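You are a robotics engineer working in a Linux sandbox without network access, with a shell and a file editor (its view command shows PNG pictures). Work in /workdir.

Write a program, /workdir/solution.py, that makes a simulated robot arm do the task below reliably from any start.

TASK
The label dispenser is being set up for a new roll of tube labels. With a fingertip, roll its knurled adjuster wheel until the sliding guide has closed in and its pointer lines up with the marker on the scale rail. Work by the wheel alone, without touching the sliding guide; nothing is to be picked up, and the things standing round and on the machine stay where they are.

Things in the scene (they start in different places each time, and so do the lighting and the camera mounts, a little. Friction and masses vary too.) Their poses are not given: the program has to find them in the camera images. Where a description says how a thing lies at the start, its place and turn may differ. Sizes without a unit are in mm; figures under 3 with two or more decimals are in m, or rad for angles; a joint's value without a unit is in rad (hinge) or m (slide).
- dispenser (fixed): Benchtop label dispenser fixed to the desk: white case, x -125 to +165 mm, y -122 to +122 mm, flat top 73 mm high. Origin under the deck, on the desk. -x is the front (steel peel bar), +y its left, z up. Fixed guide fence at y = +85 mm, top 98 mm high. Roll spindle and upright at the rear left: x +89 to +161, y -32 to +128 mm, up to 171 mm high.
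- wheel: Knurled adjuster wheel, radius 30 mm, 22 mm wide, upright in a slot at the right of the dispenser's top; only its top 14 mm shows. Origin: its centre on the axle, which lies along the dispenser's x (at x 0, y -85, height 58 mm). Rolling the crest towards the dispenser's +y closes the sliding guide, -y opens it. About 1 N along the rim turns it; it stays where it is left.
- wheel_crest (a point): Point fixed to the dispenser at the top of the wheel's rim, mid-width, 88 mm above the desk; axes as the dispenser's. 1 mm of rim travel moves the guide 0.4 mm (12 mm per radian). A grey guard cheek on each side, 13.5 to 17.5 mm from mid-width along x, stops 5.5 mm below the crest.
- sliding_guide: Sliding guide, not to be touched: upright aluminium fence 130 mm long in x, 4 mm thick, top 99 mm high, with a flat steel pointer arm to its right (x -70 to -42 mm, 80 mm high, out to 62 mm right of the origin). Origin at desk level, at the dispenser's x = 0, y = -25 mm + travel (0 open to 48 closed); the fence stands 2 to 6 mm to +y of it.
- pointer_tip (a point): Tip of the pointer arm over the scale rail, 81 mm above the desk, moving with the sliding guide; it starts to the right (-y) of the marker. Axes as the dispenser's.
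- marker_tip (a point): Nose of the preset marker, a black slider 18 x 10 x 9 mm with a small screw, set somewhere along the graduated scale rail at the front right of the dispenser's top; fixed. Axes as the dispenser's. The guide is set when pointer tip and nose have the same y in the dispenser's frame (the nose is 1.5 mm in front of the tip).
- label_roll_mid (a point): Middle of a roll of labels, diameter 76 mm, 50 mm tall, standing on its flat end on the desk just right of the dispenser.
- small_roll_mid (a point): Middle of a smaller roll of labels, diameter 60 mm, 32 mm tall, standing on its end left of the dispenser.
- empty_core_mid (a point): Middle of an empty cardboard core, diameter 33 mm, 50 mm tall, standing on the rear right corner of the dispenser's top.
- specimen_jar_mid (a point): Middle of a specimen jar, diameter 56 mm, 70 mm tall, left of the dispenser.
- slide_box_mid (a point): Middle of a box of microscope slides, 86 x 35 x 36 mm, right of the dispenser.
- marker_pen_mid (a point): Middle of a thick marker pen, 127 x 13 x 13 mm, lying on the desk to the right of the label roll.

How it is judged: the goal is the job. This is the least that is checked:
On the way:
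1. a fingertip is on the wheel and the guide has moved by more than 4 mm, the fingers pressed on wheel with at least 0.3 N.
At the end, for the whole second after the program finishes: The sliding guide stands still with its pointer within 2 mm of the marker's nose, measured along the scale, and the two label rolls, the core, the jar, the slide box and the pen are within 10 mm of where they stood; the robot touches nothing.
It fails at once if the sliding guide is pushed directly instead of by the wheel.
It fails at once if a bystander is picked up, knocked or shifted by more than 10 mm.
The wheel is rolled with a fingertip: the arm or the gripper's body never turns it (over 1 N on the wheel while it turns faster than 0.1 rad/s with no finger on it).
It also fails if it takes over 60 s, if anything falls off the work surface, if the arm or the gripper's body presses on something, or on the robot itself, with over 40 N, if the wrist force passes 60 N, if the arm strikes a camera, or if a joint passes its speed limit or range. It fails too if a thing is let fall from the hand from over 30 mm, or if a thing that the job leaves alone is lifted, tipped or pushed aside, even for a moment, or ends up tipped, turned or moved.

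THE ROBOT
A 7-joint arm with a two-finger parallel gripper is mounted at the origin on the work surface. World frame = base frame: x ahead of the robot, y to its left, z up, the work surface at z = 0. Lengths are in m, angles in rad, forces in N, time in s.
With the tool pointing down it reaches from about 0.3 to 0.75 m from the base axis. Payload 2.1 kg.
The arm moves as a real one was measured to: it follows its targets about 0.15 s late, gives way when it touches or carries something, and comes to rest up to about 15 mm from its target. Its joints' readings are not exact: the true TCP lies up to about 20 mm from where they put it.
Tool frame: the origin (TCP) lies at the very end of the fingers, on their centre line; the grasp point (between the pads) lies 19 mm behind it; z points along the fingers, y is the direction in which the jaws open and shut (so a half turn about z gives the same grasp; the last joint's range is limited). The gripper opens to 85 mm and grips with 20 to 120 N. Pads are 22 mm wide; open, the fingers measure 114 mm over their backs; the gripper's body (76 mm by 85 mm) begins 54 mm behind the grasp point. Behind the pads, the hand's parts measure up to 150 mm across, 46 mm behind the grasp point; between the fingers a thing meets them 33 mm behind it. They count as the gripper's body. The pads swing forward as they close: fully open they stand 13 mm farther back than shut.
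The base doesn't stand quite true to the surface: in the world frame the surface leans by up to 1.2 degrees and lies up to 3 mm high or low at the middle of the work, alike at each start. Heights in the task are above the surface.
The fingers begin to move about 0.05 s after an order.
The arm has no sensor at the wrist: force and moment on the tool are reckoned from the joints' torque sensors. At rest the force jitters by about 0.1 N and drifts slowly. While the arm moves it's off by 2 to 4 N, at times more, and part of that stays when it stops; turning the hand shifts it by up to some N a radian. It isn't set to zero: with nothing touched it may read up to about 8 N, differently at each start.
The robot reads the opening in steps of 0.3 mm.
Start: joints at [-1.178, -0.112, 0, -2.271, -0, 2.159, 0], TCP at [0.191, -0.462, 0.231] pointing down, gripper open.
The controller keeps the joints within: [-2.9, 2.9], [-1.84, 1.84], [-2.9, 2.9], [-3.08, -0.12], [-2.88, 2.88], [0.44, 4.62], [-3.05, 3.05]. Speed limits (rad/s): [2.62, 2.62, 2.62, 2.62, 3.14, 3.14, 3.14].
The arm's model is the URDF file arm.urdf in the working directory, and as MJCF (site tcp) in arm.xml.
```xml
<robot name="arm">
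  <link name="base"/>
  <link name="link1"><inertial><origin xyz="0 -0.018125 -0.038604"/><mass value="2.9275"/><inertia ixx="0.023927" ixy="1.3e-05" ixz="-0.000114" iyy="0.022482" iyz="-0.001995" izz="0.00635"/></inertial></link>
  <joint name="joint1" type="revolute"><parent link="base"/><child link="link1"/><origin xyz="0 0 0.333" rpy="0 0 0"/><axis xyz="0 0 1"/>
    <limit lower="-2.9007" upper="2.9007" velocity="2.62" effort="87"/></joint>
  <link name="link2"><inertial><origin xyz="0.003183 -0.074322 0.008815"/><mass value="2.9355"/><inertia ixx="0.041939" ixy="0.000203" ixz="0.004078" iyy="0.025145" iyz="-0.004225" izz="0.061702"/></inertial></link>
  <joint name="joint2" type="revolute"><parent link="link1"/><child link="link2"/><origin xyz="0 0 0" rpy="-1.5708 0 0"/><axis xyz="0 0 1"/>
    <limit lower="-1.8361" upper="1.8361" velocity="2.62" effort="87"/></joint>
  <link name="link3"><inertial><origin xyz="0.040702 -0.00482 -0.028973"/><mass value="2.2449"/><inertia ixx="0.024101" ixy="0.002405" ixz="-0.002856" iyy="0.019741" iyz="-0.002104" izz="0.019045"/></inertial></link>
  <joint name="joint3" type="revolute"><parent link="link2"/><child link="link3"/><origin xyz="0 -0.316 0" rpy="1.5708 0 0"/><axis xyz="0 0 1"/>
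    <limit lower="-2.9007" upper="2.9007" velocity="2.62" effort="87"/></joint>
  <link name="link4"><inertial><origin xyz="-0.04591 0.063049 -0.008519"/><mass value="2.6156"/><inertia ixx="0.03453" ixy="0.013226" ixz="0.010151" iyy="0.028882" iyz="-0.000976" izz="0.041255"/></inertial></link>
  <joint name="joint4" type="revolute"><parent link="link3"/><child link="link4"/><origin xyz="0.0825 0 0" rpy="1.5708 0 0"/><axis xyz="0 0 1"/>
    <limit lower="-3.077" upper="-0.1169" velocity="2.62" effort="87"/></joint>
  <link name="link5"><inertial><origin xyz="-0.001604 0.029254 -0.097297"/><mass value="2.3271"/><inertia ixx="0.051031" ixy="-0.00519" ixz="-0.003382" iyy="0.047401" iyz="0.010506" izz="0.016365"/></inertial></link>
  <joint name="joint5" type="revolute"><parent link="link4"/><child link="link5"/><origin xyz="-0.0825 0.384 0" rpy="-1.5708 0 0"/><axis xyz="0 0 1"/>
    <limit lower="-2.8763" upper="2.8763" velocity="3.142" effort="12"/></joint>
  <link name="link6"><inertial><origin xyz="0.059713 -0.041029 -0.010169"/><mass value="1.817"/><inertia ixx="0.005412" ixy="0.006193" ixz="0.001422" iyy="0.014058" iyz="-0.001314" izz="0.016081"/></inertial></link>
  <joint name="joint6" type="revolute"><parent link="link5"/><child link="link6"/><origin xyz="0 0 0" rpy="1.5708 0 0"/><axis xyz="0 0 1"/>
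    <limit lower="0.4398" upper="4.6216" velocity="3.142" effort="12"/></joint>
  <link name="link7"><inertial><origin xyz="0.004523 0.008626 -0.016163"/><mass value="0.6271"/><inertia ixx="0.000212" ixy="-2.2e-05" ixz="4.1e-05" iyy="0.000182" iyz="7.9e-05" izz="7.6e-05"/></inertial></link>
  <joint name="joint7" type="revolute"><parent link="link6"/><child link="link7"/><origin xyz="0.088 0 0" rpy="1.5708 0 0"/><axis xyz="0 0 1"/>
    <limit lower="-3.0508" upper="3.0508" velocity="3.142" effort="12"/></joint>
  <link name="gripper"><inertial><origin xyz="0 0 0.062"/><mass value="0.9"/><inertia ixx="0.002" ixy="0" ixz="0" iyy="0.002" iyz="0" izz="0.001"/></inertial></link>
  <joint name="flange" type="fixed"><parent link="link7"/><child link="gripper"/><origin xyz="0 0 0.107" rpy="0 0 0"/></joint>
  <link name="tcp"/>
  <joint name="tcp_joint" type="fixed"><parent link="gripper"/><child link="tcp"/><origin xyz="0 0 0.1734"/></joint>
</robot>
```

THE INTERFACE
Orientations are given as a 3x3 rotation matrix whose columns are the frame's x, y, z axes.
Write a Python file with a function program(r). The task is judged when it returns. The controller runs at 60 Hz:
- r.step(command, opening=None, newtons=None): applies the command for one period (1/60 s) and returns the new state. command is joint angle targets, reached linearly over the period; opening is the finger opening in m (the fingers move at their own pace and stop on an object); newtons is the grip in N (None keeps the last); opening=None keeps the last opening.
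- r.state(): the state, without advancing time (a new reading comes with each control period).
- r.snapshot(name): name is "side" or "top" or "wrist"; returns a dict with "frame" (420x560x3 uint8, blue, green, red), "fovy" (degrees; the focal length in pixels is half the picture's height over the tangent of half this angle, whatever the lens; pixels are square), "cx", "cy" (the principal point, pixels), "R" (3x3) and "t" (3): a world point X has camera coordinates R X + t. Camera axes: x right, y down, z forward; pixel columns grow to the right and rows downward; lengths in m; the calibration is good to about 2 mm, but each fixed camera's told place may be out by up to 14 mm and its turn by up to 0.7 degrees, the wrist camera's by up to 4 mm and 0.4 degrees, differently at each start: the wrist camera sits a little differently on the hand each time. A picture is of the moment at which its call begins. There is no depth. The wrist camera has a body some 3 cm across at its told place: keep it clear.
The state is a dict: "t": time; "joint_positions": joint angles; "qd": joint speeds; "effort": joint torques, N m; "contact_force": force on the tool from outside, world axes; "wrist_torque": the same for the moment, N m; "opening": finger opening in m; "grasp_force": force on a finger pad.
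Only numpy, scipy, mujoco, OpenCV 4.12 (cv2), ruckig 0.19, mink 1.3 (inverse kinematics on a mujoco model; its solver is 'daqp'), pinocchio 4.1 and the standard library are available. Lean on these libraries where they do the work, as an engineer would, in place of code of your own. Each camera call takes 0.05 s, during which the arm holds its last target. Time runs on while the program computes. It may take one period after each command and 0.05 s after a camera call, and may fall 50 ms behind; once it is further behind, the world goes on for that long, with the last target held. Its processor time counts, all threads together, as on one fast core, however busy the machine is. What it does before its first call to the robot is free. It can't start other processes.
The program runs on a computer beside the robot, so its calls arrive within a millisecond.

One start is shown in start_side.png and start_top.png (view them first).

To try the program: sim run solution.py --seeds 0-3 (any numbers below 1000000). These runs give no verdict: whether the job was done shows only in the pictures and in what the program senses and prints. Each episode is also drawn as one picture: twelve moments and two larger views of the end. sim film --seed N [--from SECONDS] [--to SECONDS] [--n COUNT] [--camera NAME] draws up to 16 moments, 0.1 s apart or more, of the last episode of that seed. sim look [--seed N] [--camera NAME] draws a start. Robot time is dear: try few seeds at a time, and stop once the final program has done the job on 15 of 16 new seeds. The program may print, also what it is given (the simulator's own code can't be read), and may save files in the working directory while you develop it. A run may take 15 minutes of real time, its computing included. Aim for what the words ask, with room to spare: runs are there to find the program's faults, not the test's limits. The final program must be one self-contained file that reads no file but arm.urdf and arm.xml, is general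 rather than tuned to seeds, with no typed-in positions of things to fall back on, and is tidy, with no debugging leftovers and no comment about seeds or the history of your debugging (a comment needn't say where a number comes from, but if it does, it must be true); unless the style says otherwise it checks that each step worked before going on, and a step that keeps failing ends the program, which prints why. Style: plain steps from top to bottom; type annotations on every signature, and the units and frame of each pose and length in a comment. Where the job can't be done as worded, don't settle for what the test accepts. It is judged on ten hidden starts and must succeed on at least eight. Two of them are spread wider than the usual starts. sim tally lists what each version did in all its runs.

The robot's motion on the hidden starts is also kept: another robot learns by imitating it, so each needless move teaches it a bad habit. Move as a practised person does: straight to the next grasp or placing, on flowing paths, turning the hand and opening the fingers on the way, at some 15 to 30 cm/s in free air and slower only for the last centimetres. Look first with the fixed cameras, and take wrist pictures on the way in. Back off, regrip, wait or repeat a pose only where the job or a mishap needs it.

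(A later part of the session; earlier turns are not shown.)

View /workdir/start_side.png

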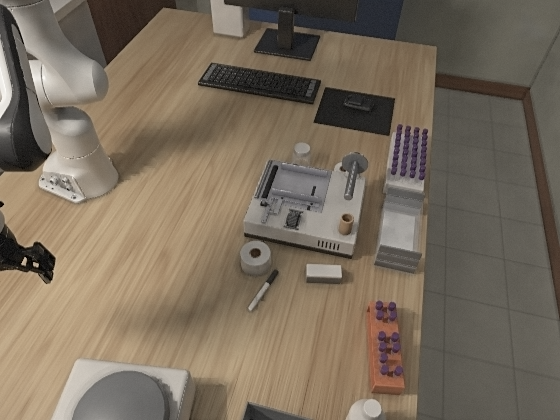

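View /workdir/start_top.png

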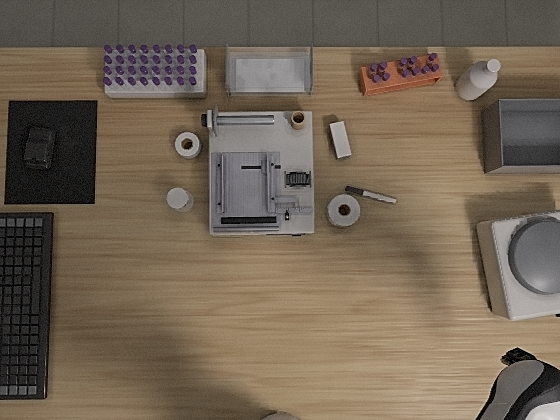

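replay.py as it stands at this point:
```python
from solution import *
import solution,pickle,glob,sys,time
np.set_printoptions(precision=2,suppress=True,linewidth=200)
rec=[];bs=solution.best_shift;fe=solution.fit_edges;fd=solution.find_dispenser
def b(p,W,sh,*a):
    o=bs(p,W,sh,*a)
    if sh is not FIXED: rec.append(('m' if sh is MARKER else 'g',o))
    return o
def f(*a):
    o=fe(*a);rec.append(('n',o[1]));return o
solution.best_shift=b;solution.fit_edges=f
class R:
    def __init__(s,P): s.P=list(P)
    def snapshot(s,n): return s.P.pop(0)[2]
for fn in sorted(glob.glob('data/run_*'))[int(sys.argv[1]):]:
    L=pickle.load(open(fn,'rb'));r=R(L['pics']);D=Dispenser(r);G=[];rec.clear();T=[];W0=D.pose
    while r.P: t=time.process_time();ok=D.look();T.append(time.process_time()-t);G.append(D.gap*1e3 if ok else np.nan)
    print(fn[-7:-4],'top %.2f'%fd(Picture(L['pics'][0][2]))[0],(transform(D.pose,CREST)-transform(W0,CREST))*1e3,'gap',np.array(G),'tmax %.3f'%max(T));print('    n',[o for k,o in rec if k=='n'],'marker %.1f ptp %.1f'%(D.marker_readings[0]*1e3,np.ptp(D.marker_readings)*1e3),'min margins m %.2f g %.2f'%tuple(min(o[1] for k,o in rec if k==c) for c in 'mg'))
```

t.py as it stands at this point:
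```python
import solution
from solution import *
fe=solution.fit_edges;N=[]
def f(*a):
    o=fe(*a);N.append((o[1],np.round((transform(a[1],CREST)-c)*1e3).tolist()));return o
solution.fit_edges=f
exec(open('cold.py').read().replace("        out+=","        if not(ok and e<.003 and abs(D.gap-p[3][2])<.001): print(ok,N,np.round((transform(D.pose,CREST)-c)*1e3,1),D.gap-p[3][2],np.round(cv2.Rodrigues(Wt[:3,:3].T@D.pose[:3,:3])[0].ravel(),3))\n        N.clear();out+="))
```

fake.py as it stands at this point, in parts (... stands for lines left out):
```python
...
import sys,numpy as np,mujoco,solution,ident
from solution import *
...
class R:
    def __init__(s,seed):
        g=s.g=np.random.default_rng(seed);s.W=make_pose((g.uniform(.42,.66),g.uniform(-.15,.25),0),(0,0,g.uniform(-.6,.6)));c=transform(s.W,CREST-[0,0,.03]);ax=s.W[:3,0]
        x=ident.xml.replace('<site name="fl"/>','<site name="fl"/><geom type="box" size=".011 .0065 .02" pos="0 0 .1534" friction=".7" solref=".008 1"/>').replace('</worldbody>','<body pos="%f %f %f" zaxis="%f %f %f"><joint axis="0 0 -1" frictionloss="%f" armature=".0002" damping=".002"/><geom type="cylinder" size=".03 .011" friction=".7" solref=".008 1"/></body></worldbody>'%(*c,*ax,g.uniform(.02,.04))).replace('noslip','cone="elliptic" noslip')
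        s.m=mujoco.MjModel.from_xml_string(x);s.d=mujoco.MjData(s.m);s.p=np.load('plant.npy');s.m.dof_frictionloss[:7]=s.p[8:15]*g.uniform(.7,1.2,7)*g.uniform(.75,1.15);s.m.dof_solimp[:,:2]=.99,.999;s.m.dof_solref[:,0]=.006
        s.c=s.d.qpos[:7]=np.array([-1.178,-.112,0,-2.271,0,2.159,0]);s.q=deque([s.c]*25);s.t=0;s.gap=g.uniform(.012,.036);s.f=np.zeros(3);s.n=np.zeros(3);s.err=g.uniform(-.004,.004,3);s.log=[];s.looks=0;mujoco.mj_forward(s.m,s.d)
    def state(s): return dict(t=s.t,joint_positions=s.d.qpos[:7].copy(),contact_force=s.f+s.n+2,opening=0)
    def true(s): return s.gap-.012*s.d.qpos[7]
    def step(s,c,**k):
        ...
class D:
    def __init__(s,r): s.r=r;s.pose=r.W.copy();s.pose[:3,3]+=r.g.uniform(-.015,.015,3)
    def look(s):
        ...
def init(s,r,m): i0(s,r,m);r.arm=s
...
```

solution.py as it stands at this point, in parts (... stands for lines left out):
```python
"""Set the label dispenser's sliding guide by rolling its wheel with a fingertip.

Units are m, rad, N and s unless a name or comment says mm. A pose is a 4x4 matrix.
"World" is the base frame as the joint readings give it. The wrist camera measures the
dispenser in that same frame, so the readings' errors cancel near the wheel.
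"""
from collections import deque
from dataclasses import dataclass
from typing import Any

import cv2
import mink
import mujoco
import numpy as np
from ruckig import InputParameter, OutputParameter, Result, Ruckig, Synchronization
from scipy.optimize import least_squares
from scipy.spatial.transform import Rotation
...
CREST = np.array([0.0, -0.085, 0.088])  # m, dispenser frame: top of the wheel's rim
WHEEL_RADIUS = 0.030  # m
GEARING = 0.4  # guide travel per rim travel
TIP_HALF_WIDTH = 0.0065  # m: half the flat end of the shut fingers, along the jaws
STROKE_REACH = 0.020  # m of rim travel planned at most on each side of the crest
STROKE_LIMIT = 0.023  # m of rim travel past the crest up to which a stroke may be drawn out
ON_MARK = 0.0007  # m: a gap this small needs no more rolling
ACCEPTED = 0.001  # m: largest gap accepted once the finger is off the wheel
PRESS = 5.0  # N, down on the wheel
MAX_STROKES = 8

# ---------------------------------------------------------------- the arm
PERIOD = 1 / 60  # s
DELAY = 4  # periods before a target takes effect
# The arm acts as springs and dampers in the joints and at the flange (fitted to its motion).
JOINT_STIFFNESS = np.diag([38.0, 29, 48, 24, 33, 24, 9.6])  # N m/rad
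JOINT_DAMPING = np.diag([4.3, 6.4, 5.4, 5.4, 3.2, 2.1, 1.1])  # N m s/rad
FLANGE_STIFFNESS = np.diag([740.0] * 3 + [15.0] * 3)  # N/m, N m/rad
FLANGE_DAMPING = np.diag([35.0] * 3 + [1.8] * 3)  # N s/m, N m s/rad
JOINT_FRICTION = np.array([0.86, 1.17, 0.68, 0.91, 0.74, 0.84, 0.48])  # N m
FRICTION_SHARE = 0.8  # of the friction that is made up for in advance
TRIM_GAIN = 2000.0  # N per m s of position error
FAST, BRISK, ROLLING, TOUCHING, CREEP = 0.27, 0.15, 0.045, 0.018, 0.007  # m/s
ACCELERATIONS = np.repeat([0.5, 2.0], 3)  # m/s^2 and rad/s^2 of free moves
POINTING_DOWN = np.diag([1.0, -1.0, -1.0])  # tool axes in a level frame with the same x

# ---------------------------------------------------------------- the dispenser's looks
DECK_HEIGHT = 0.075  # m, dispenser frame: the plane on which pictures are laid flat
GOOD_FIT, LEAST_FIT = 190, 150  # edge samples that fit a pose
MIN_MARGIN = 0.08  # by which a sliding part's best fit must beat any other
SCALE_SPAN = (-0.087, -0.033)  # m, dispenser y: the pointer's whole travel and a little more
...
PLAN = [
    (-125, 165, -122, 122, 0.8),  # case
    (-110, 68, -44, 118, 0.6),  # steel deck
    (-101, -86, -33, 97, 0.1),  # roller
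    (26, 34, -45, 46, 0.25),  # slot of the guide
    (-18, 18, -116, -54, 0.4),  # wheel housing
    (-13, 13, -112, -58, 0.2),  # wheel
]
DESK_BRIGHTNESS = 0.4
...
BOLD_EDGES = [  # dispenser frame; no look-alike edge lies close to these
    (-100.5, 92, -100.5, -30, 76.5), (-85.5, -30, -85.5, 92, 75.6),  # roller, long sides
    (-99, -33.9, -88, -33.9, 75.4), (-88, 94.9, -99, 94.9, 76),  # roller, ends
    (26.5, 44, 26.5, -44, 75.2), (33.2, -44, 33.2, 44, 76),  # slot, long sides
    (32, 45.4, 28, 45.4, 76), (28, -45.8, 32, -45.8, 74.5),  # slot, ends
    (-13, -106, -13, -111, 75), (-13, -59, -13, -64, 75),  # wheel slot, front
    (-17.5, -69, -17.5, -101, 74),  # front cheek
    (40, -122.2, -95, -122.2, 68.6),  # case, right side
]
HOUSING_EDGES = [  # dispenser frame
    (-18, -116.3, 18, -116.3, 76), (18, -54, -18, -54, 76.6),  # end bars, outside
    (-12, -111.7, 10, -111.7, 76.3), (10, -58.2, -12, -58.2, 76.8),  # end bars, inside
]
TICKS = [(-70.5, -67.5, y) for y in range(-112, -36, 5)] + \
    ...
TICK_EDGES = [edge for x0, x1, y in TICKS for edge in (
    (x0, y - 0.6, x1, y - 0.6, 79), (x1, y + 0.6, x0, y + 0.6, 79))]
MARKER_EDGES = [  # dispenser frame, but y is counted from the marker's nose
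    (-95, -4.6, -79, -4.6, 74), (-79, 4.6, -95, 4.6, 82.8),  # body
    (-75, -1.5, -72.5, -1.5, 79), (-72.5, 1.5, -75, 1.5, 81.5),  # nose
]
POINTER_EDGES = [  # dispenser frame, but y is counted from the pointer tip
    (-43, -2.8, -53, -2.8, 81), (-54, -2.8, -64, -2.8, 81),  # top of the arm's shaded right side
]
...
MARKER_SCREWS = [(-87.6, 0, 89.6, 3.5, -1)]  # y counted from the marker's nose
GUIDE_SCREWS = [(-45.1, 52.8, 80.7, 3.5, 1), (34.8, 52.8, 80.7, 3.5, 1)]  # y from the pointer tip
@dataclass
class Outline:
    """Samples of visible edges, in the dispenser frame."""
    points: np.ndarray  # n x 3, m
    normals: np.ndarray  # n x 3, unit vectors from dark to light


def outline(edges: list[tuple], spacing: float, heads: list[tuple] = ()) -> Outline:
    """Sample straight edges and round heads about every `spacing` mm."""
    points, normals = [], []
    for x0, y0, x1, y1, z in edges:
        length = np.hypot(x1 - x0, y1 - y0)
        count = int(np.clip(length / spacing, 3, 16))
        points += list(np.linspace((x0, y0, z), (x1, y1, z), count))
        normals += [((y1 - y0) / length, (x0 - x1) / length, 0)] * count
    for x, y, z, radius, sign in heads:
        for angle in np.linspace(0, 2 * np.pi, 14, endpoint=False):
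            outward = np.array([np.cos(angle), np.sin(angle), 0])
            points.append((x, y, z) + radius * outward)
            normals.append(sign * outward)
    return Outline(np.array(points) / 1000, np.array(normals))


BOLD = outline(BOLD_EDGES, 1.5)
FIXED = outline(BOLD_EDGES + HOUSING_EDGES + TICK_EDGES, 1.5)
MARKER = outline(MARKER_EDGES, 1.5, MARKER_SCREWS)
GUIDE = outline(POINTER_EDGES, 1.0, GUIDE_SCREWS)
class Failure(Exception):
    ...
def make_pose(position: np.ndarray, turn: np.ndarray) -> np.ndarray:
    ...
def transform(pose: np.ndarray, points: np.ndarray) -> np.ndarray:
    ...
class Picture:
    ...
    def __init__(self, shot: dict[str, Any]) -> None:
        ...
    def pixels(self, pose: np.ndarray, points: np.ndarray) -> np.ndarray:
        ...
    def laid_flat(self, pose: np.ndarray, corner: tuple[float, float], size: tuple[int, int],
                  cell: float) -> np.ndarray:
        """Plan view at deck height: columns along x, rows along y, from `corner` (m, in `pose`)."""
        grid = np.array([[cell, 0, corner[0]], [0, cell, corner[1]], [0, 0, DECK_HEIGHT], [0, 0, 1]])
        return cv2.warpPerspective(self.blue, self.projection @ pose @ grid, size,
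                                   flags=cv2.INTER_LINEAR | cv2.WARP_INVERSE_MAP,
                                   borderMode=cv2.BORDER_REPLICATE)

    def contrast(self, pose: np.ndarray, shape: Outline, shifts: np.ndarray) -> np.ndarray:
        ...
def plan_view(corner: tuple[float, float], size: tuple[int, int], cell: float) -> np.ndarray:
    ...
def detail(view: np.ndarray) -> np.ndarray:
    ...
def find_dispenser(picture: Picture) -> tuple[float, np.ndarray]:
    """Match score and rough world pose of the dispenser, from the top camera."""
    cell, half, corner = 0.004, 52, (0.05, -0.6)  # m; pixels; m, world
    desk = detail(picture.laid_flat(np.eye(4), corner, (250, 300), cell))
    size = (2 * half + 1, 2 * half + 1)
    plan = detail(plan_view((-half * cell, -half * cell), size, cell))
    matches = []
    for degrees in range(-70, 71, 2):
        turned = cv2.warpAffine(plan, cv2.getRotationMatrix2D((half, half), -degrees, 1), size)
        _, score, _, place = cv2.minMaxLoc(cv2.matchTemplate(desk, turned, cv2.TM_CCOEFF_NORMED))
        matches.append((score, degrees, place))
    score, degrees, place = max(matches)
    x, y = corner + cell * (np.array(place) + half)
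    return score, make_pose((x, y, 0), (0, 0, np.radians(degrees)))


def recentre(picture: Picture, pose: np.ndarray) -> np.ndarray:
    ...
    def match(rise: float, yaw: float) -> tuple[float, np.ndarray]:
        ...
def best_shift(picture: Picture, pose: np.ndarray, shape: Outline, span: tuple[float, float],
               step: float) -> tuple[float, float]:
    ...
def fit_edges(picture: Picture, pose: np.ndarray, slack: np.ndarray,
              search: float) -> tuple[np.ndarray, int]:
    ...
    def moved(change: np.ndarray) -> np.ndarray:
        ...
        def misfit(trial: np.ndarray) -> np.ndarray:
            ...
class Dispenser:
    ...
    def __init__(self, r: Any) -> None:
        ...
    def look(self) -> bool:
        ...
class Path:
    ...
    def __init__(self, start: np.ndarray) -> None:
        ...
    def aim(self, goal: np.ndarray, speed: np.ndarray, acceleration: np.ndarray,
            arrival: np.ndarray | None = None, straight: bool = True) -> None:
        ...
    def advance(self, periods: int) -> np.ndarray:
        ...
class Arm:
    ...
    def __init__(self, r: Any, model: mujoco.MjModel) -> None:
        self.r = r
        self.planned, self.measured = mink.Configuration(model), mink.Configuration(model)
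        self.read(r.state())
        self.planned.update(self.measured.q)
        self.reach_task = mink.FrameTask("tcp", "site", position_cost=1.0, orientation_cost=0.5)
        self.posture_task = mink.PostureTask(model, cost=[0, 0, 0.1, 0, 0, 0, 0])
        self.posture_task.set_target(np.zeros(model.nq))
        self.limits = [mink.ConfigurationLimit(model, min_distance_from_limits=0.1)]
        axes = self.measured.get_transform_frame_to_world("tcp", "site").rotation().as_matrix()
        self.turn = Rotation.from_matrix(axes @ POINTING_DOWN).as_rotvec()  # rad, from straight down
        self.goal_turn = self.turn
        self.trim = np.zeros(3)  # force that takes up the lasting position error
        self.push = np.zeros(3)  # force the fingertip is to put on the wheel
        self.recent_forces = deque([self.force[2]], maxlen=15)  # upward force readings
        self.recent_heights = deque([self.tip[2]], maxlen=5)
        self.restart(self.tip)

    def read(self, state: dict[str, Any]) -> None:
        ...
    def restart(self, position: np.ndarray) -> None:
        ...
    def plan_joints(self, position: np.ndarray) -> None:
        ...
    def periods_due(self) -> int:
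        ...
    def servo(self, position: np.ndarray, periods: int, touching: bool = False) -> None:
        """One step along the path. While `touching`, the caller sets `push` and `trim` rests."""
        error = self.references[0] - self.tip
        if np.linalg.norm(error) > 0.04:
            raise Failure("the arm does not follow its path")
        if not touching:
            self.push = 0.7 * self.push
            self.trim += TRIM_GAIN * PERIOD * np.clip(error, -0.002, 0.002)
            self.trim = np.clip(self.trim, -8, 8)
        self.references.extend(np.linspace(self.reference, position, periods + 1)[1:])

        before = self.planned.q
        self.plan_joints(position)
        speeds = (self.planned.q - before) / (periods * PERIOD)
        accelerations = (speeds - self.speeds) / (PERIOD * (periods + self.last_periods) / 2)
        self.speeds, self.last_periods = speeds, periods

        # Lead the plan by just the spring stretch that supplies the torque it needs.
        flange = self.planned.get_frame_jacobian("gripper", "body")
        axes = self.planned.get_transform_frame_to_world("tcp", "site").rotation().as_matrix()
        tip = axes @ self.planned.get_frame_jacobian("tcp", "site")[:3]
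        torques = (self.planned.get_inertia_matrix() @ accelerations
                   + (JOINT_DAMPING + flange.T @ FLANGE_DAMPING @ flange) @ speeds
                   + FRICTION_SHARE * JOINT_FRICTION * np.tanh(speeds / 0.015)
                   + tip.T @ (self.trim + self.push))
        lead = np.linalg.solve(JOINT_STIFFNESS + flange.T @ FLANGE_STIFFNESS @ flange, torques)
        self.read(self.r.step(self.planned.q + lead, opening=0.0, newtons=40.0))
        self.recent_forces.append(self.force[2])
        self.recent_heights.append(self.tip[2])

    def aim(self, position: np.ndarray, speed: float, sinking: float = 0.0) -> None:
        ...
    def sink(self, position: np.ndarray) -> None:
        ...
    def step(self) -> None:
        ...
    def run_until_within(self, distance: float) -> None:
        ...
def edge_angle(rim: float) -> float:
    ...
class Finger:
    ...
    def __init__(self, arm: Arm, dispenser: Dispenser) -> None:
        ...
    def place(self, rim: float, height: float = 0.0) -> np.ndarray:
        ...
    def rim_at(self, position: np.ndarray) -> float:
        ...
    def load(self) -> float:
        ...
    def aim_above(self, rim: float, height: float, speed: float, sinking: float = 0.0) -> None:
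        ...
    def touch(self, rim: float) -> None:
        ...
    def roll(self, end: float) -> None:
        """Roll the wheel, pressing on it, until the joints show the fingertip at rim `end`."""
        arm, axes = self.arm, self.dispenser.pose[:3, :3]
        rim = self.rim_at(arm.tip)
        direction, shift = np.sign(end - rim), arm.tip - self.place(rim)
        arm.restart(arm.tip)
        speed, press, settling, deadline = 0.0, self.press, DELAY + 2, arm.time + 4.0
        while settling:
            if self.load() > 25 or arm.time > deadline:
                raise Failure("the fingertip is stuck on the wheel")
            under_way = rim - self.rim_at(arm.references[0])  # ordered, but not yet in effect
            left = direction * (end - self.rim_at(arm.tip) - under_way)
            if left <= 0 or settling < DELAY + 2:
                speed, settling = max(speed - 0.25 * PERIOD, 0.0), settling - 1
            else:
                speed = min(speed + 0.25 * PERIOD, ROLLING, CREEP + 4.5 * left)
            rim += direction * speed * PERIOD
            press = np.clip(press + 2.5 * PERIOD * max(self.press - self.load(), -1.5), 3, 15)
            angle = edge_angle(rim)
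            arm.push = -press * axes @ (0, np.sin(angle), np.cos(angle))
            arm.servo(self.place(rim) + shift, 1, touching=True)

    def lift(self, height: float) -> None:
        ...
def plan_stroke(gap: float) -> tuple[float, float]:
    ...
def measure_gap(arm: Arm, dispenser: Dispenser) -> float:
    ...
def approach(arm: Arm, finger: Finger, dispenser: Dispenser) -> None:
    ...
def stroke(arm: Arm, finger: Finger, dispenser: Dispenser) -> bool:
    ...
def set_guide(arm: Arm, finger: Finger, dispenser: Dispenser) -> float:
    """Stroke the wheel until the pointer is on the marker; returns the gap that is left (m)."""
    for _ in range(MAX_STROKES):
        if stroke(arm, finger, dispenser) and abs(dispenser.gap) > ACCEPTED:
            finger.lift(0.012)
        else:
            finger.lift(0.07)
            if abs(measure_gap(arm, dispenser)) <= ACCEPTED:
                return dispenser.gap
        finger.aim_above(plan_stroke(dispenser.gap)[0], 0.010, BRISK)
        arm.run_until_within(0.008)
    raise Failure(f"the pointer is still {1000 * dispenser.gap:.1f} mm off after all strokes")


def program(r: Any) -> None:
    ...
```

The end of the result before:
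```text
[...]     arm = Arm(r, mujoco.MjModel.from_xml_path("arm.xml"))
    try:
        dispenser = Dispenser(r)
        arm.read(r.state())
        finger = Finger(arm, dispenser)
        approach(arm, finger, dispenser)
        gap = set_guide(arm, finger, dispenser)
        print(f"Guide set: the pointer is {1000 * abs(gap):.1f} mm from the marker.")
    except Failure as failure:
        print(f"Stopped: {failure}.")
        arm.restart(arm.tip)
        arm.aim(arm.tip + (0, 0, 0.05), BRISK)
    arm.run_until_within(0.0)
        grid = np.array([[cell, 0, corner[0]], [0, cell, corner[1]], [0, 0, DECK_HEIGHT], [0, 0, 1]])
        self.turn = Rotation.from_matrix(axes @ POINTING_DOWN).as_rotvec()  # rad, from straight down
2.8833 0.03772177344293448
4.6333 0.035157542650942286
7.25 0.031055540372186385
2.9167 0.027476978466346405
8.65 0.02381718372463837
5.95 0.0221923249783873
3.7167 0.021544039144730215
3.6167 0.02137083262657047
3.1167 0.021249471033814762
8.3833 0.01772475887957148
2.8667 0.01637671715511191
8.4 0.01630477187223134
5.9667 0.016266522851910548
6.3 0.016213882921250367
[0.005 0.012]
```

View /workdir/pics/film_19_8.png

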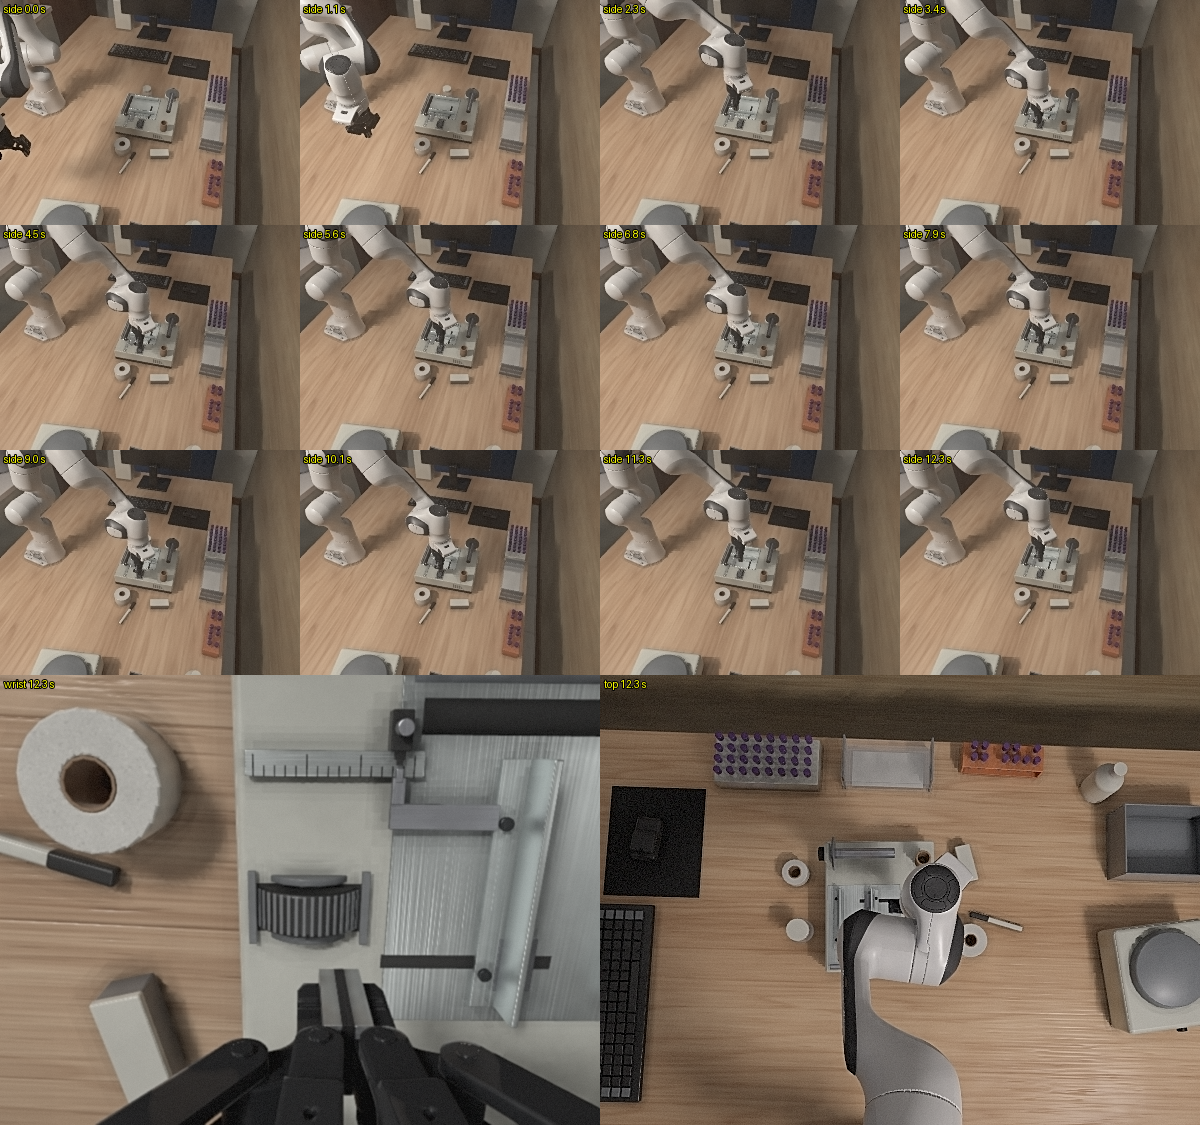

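```bash
cd /workdir; python - <<'E'
s=open('solution.py').read()
def rep(a,b,n=1):
    global s
    assert s.count(a)==n,a
    s=s.replace(a,b)
rep("from collections import deque\n","from collections import deque\nfrom collections.abc import Sequence\n")
rep("edges: list[tuple], spacing: float, heads: list[tuple] = ()","edges: Sequence[tuple], spacing: float, heads: Sequence[tuple] = ()")
rep('"""Sample straight edges and round heads about every `spacing` mm."""','"""Sample straight edges, about every `spacing` mm, and the rims of round heads."""')
rep("newtons=40.0","newtons=GRIP")
rep("MAX_STROKES = 8\n","GRIP = 25.0  # N, holding the fingers shut\nMAX_STROKES = 8\n")
rep("ACCELERATIONS = np","ROLL_ACCELERATION = 0.25  # m/s^2 along the rim\nACCELERATIONS = np")
rep("0.25 * PERIOD","ROLL_ACCELERATION * PERIOD",2)
rep("            else:\n                speed = min(","            else:  # slow down to a creep as the end comes near\n                speed = min(")
rep("            press = np.clip(press","            # Hold the pressing force, but do not let a bump take it away.\n            press = np.clip(press")
rep("        speed, press, settling, deadline = 0.0, self.press, DELAY + 2, arm.time + 4.0\n","        speed, press, deadline = 0.0, self.press, arm.time + 4.0  # m/s; N; s\n        settling = DELAY + 2  # periods to wait at the end for the arm to catch up\n")
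rep("0.004, 52, (0.05, -0.6)","0.004, 52, (0.0, -0.68)");rep("(250, 300)","(270, 340)")
rep("        grid = np.array([[cell, 0, corner[0]], [0, cell, corner[1]], [0, 0, DECK_HEIGHT], [0, 0, 1]])","        grid = np.array([[cell, 0, corner[0]], [0, cell, corner[1]],\n                         [0, 0, DECK_HEIGHT], [0, 0, 1]])")
rep("        self.turn = Rotation.from_matrix(axes @ POINTING_DOWN).as_rotvec()  # rad, from straight down\n","        # The hand's turn: a rotation vector (rad, world axes) applied to POINTING_DOWN.\n        self.turn = Rotation.from_matrix(axes @ POINTING_DOWN).as_rotvec()\n")
rep("Units are m, rad, N and s unless a name or comment says mm.","Units are m, rad, N and s unless a comment says mm.")
open('solution.py','w').write(s)
E
awk 'length>100' solution.py; python replay.py 9
sed -i 's/g.uniform(.42,.66),g.uniform(-.15,.25),0),(0,0,g.uniform(-.6,.6))/g.uniform(.38,.68),g.uniform(-.22,.32),0),(0,0,g.uniform(-.7,.7))/; s/g.uniform(.012,.036)/g.uniform(.008,.044)/' fake.py
for k in 0 1 2 3; do OMP_NUM_THREADS=1 python fake.py "range(100+$k*60,160+$k*60)" > f$k.txt 2>&1 & done; wait; cat f?.txt | grep -c 'Guide set'; cat f?.txt | grep -v 'Guide set'; cat f?.txt | python -c "
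import sys,re,numpy as np
A=np.array([[float(re.search(k+r' (-?[\d.]+)',l)[1]) for k in(' t','end','looks','touches','Fmax')] for l in sys.stdin if 'Guide set' in l]);print(abs(A).max(0),'extra rolls',np.bincount(np.clip(A[:,2]-3-2*A[:,3],0,9).astype(int)))"
```

```text
009 top 0.55 [ 8.13 -7.08  3.21] gap [27.9  27.95 28.3  11.65 12.1  -0.15 -0.2  -0.25] tmax 0.064
    n [80, 236, 230, 202, 214, 213, 219, 220, 257] marker -55.5 ptp 0.3 min margins m 0.44 g 0.31
010 top 0.57 [ 24.24 -22.89   7.64] gap [23.5  23.45 23.8   9.3   9.5  -0.2  -0.2  -0.2 ] tmax 0.043
    n [255, 226, 198, 207, 210, 219, 224, 250] marker -54.5 ptp 0.2 min margins m 0.21 g 0.29
011 top 0.52 [ -4.24 -13.02   6.36] gap [21.8 21.7 22.   8.5  8.8  0.   0.   0.1] tmax 0.047
    n [237, 223, 201, 219, 216, 208, 209, 247] marker -56.7 ptp 0.4 min margins m 0.36 g 0.40
012 top 0.61 [12.13 -1.    6.89] gap [33.5  33.75 34.3  19.85 20.4   8.2   8.7  -0.2  -0.2  -0.4 ] tmax 0.050
    n [227, 210, 173, 175, 177, 215, 176, 177, 177, 215, 207, 221, 216, 252] marker -44.4 ptp 0.2 min margins m 0.42 g 0.12
240
[14.8   0.83 11.    4.   20.9 ] extra rolls [216  24]
```

```bash
cd /workdir; cat > t.py <<'E'
from solution import *
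import pickle,sys
L=pickle.load(open(f'data/run_{sys.argv[1]}.pkl','rb'));P=[p for p in L['pics'] if len(p)>3];I=[]
for p in P:
    pic=Picture(p[2]);W=p[3][1];print(np.round(best_shift(pic,W,GUIDE,SCALE_SPAN,1e-4),4),np.round(best_shift(pic,W,MARKER,SCALE_SPAN,1e-4),4));I.append(p[2]['frame'])
I+=[I[0]*0]*9
cv2.imwrite('z.png',cv2.vconcat([cv2.hconcat(I[k*3:k*3+3]) for k in range(3)]))
E
python t.py 012
```

View /workdir/z.png

```text
[-0.0779  0.4922] [-0.0444  0.5186]
[-0.0781  0.4888] [-0.0443  0.5135]
[-0.0786  0.3167] [-0.0442  0.4826]
[-0.0642  0.3554] [-0.0444  0.4185]
[-0.0647  0.1786] [-0.0441  0.4887]
[-0.0525  0.3721] [-0.0443  0.4419]
[-0.0529  0.1351] [-0.0443  0.4902]
[-0.0441  0.2799] [-0.0443  0.508 ]
[-0.0441  0.3242] [-0.0443  0.481 ]
```

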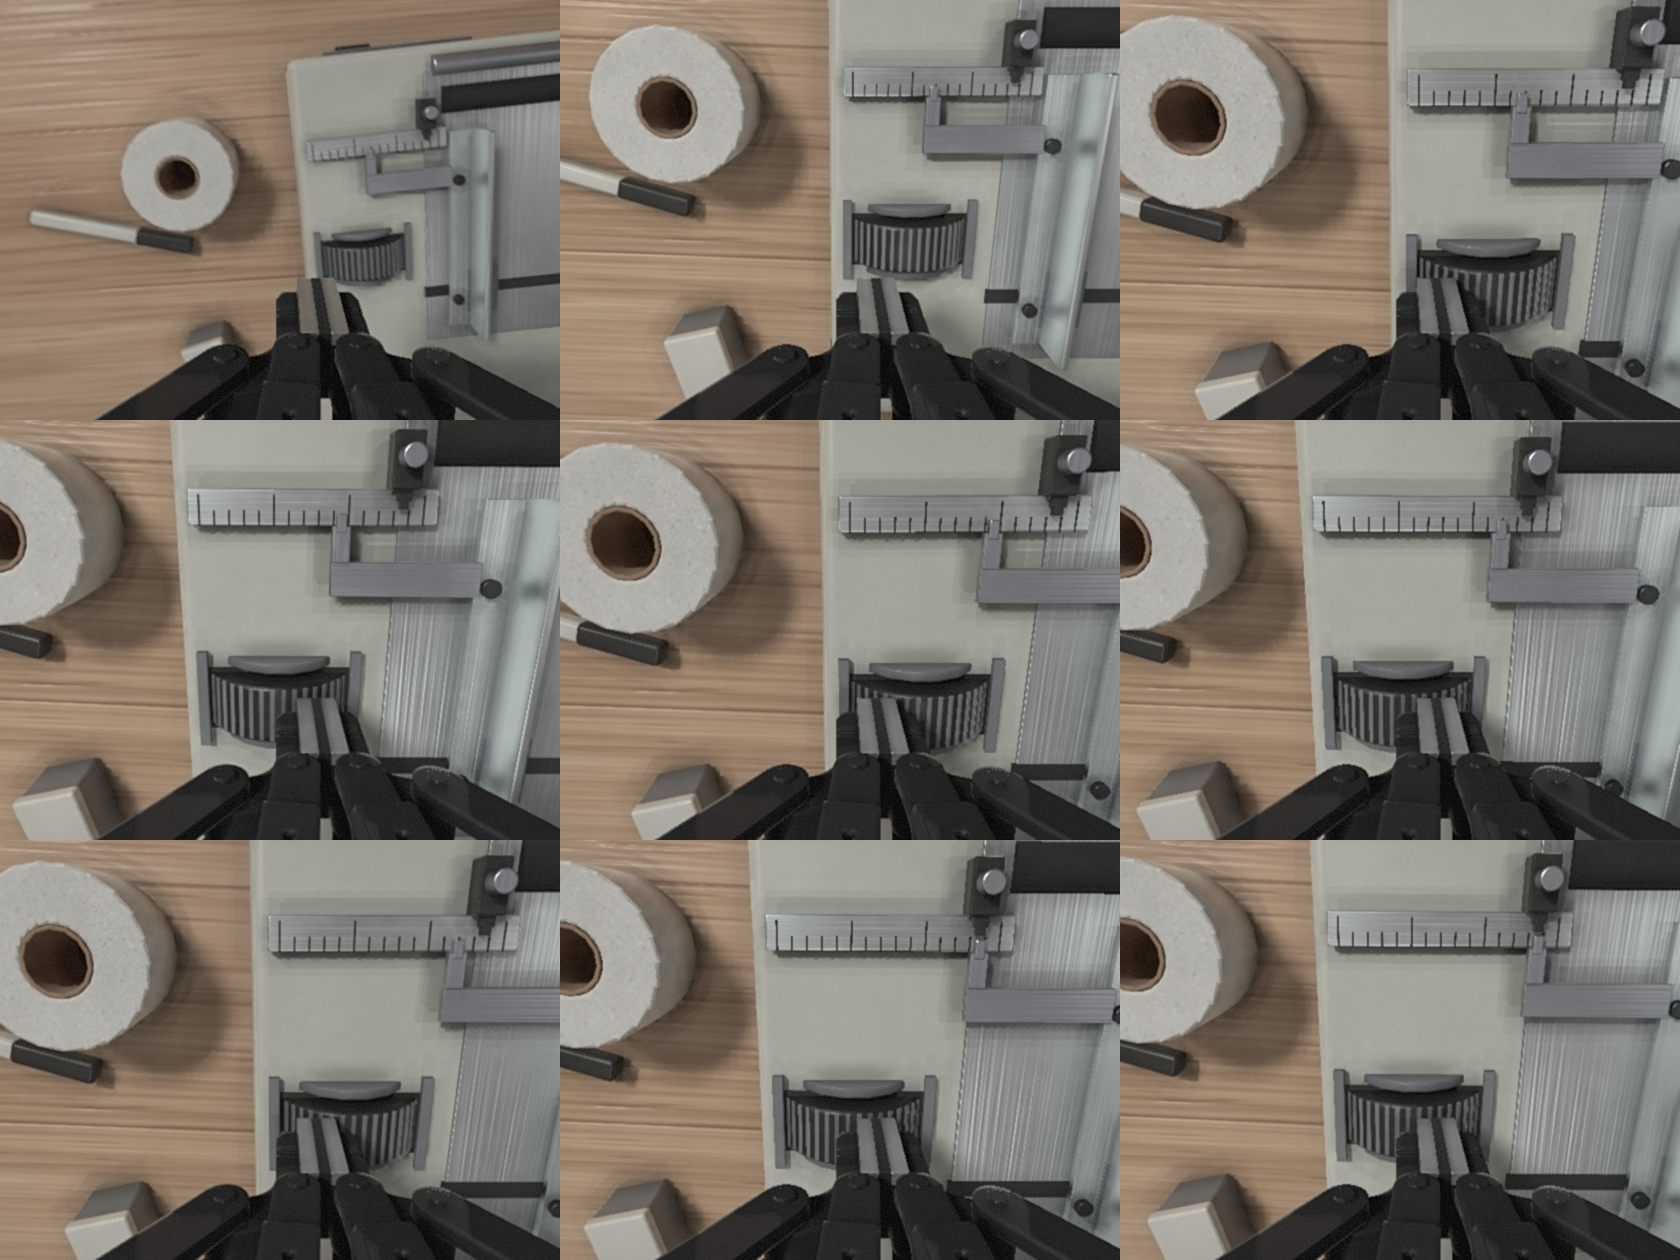

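```bash
cd /workdir; python - <<'E'
s=open('solution.py').read()
a="            finger.lift(0.07)\n"
assert a in s
s=s.replace(a,a+"            arm.run_until_within(0.035)  # check on the way out, with the whole guide in view\n")
open('solution.py','w').write(s)
E
python fake.py 'range(3)'; sim run solution.py --seeds 1000-1007
```

```text
Guide set: the pointer is 0.1 mm from the marker. 0 t 10.9 gap0 38.9 end -0.08 looks 9 touches 3 Fmax 10.6 Fmean 5.4 err [0.9 4.1] y -20.6 15.3 back 0.4
Guide set: the pointer is 0.3 mm from the marker. 1 t 9.1 gap0 19.9 end 0.13 looks 7 touches 2 Fmax 9.2 Fmean 4.9 err [1.3 6.4] y -16.1 12.1 back 0.0
Guide set: the pointer is 0.1 mm from the marker. 2 t 8.5 gap0 23.6 end 0.08 looks 7 touches 2 Fmax 6.7 Fmean 5.5 err [1.4 1.9] y -20.1 13.4 back 0.4
seed 1000: ran (10.23 s, 0.05 s of it while the program computed)
  peaks (forces smoothed over 0.04 s; joint_speed as a share of its limit): {'wrist_N': 7.51, 'joint_speed': 0.24}
  printed:
    Guide set: the pointer is 0.3 mm from the marker.
seed 1001: ran (9.61 s, 0.06 s of it while the program computed)
  peaks (forces smoothed over 0.04 s; joint_speed as a share of its limit): {'wrist_N': 7.08, 'joint_speed': 0.22}
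  printed:
    Guide set: the pointer is 0.1 mm from the marker.
seed 1002: ran (12.82 s, 0.06 s of it while the program computed)
  peaks (forces smoothed over 0.04 s; joint_speed as a share of its limit): {'wrist_N': 9.07, 'joint_speed': 0.27}
  printed:
    Guide set: the pointer is 0.2 mm from the marker.
seed 1003: ran (9.91 s, 0.06 s of it while the program computed)
  peaks (forces smoothed over 0.04 s; joint_speed as a share of its limit): {'wrist_N': 10.92, 'joint_speed': 0.24}
  printed:
    Guide set: the pointer is 0.1 mm from the marker.
seed 1004: ran (10.34 s, 0.06 s of it while the program computed)
  peaks (forces smoothed over 0.04 s; joint_speed as a share of its limit): {'wrist_N': 7.66, 'joint_speed': 0.23}
  printed:
    Guide set: the pointer is 0.3 mm from the marker.
seed 1005: ran (13.1 s, 0.05 s of it while the program computed)
  peaks (forces smoothed over 0.04 s; joint_speed as a share of its limit): {'wrist_N': 11.63, 'joint_speed': 0.26}
  printed:
    Guide set: the pointer is 0.4 mm from the marker.
seed 1006: ran (9.97 s, 0.06 s of it while the program computed)
  peaks (forces smoothed over 0.04 s; joint_speed as a share of its limit): {'wrist_N': 10.83, 'joint_speed': 0.23}
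  printed:
    Guide set: the pointer is 0.5 mm from the marker.
seed 1007: ran (13.03 s, 0.05 s of it while the program computed)
  peaks (forces smoothed over 0.04 s; joint_speed as a share of its limit): {'wrist_N': 11.89, 'joint_speed': 0.23}
  printed:
    Guide set: the pointer is 0.0 mm from the marker.
seed 1000 drawn, picture: /workdir/pics/film_27_1000.png
seed 1001 drawn, picture: /workdir/pics/film_27_1001.png
seed 1002 drawn, picture: /workdir/pics/film_27_1002.png
seed 1003 drawn, picture: /workdir/pics/film_27_1003.png
seed 1004 drawn, picture: /workdir/pics/film_27_1004.png
seed 1005 drawn, picture: /workdir/pics/film_27_1005.png
seed 1006 drawn, picture: /workdir/pics/film_27_1006.png
seed 1007 drawn, picture: /workdir/pics/film_27_1007.png
8 run
```

```bash
cd /workdir; sim run solution.py --seeds 1008-1015 | grep -v printed; python - <<'E'
import cv2,glob
I=[];T=[]
for s in range(1000,1016):
    a=cv2.imread(glob.glob(f'pics/film_*_{s}.png')[0]);w=cv2.resize(a[685:885,240:500],None,fx=1.7,fy=1.7,interpolation=cv2.INTER_CUBIC);cv2.putText(w,str(s),(4,18),0,.6,(0,0,255),2);I.append(w)
    T.append(cv2.hconcat([a[30:225,70:290],a[480:675,970:1190]]))
cv2.imwrite('z0.png',cv2.vconcat([cv2.hconcat(I[k*4:k*4+4]) for k in range(4)]))
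cv2.imwrite('z1.png',cv2.vconcat([cv2.hconcat(T[k*4:k*4+4]) for k in range(4)]))
E
sim tally
```

View /workdir/z0.png

View /workdir/z1.png

```text
seed 1008: ran (10.86 s, 0.06 s of it while the program computed)
  peaks (forces smoothed over 0.04 s; joint_speed as a share of its limit): {'wrist_N': 9.15, 'joint_speed': 0.22}
    Guide set: the pointer is 0.5 mm from the marker.
seed 1009: ran (12.58 s, 0.07 s of it while the program computed)
  peaks (forces smoothed over 0.04 s; joint_speed as a share of its limit): {'wrist_N': 9.99, 'joint_speed': 0.22}
    Guide set: the pointer is 0.4 mm from the marker.
seed 1010: ran (12.52 s, 0.06 s of it while the program computed)
  peaks (forces smoothed over 0.04 s; joint_speed as a share of its limit): {'wrist_N': 8.4, 'joint_speed': 0.23}
    Guide set: the pointer is 0.0 mm from the marker.
seed 1011: ran (9.97 s, 0.05 s of it while the program computed)
  peaks (forces smoothed over 0.04 s; joint_speed as a share of its limit): {'wrist_N': 10.95, 'joint_speed': 0.22}
    Guide set: the pointer is 0.2 mm from the marker.
seed 1012: ran (11.12 s, 0.05 s of it while the program computed)
  peaks (forces smoothed over 0.04 s; joint_speed as a share of its limit): {'wrist_N': 12.81, 'joint_speed': 0.26}
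    Guide set: the pointer is 0.7 mm from the marker.
seed 1013: ran (10.6 s, 0.05 s of it while the program computed)
  peaks (forces smoothed over 0.04 s; joint_speed as a share of its limit): {'wrist_N': 13.8, 'joint_speed': 0.24}
    Guide set: the pointer is 0.6 mm from the marker.
seed 1014: ran (9.62 s, 0.05 s of it while the program computed)
  peaks (forces smoothed over 0.04 s; joint_speed as a share of its limit): {'wrist_N': 7.66, 'joint_speed': 0.22}
    Guide set: the pointer is 0.0 mm from the marker.
seed 1015: ran (12.02 s, 0.06 s of it while the program computed)
  peaks (forces smoothed over 0.04 s; joint_speed as a share of its limit): {'wrist_N': 8.04, 'joint_speed': 0.25}
    Guide set: the pointer is 0.1 mm from the marker.
seed 1008 drawn, picture: /workdir/pics/film_35_1008.png
seed 1009 drawn, picture: /workdir/pics/film_35_1009.png
seed 1010 drawn, picture: /workdir/pics/film_35_1010.png
seed 1011 drawn, picture: /workdir/pics/film_35_1011.png
seed 1012 drawn, picture: /workdir/pics/film_35_1012.png
seed 1013 drawn, picture: /workdir/pics/film_35_1013.png
seed 1014 drawn, picture: /workdir/pics/film_35_1014.png
seed 1015 drawn, picture: /workdir/pics/film_35_1015.png
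8 run
version 1, probe0.py: 4 runs, on seeds 1-4; peak wrist force 0 N, highest fall 0 mm, largest shift of a thing to be left alone 0 mm
version 2, probe1.py: 2 runs, on seeds 2-3; peak wrist force 1 N, highest fall 0 mm, largest shift of a thing to be left alone 0 mm
version 3, dbg.py: 1 runs, on seeds 3; peak wrist force 20 N, highest fall 0 mm, largest shift of a thing to be left alone 0 mm
version 4, dbg.py: 4 runs, on seeds 0-2,4; peak wrist force 12 N, highest fall 0 mm, largest shift of a thing to be left alone 0 mm
version 5, dbg.py: 4 runs, on seeds 1,5-7; peak wrist force 12 N, highest fall 0 mm, largest shift of a thing to be left alone 0 mm
version 6, dbg.py: 4 runs, on seeds 1,5,8-9; peak wrist force 12 N, highest fall 0 mm, largest shift of a thing to be left alone 0 mm
version 7, solution.py as it stands: 16 runs, on seeds 1000-1015; peak wrist force 14 N, highest fall 0 mm, largest shift of a thing to be left alone 0 mm
```

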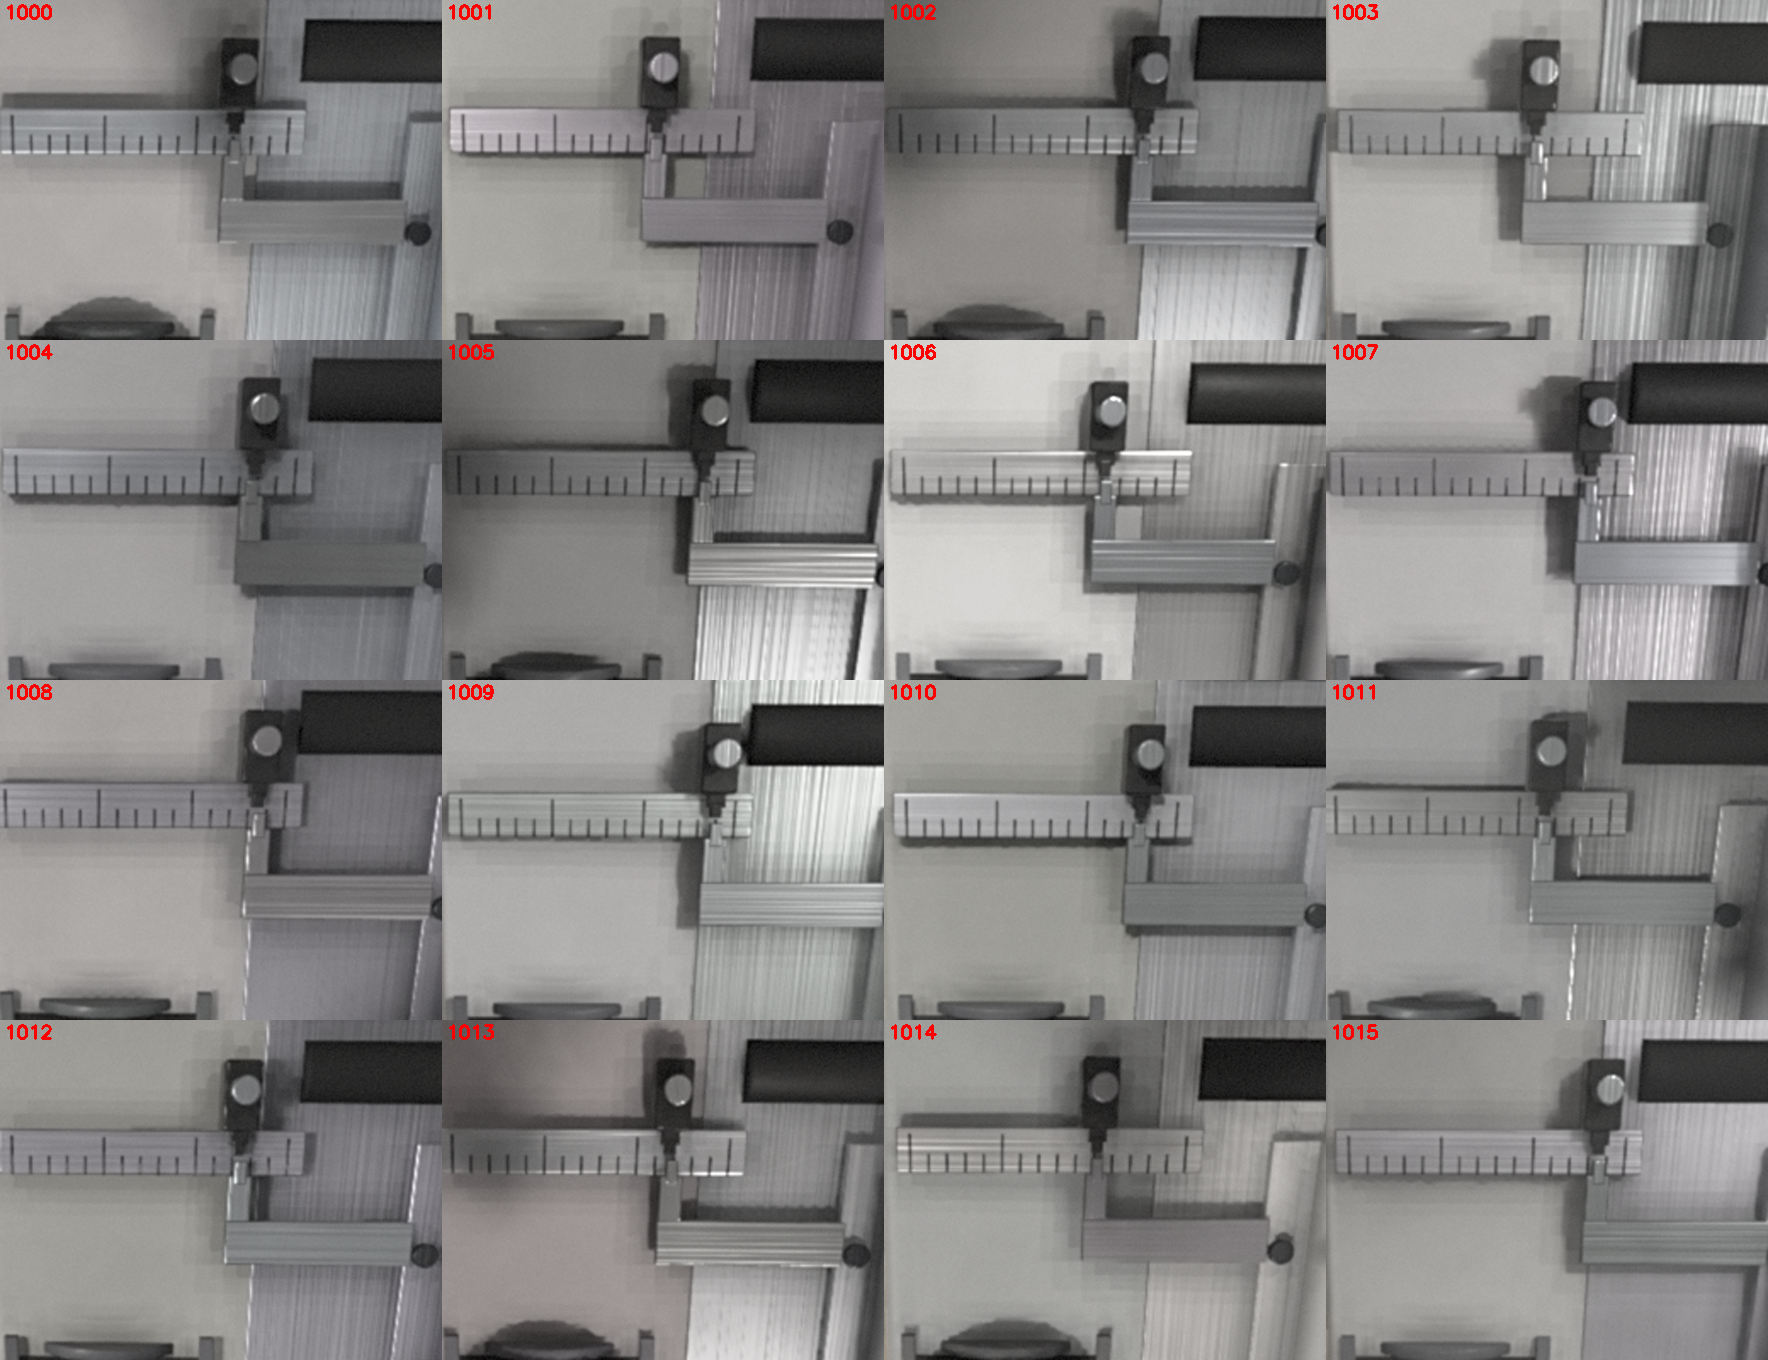

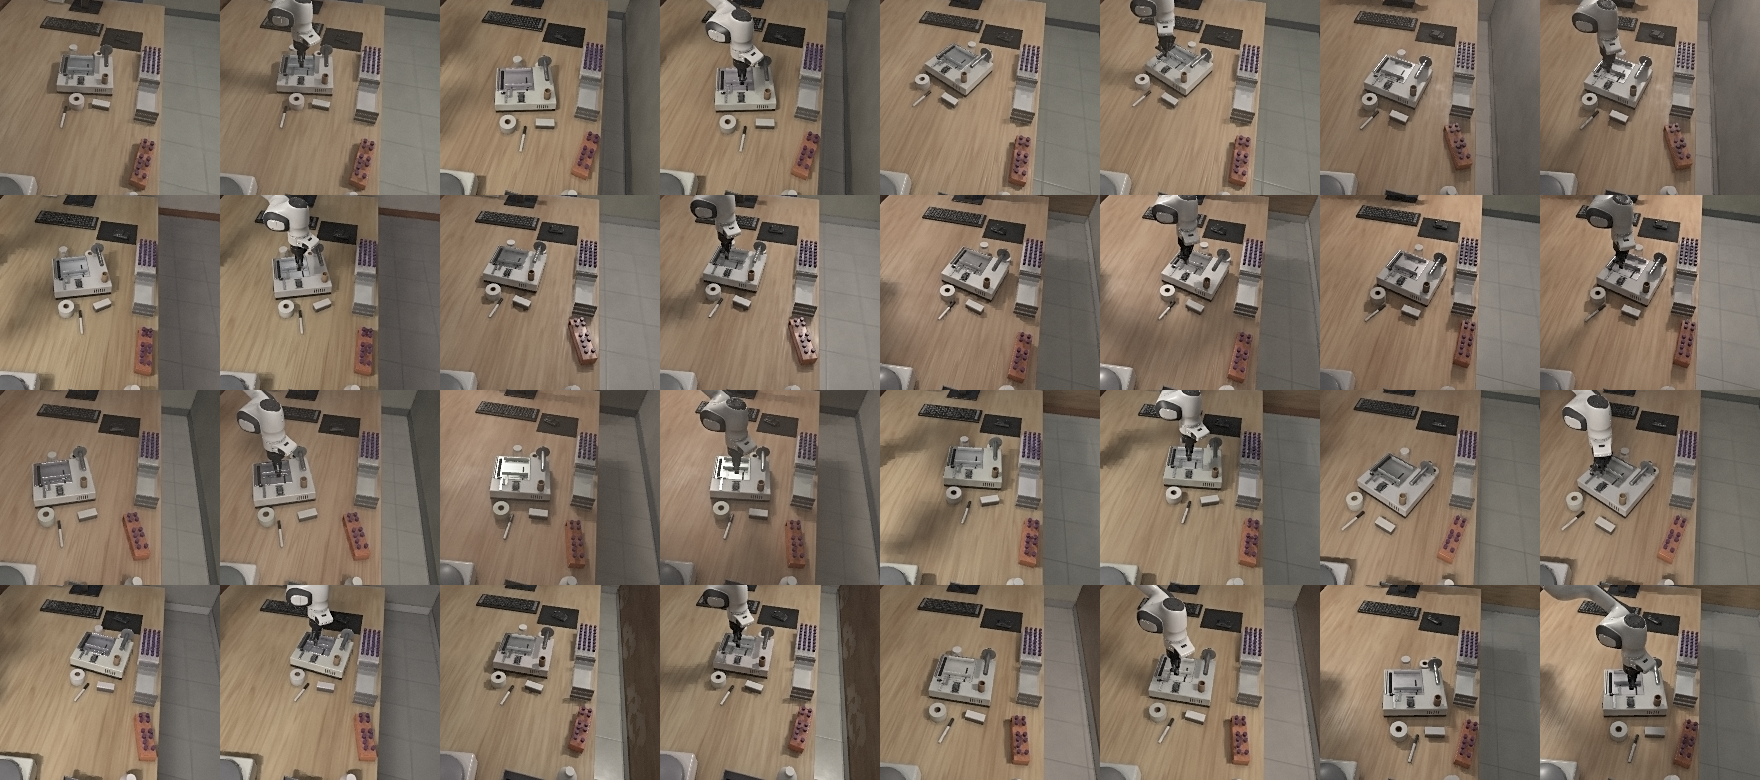

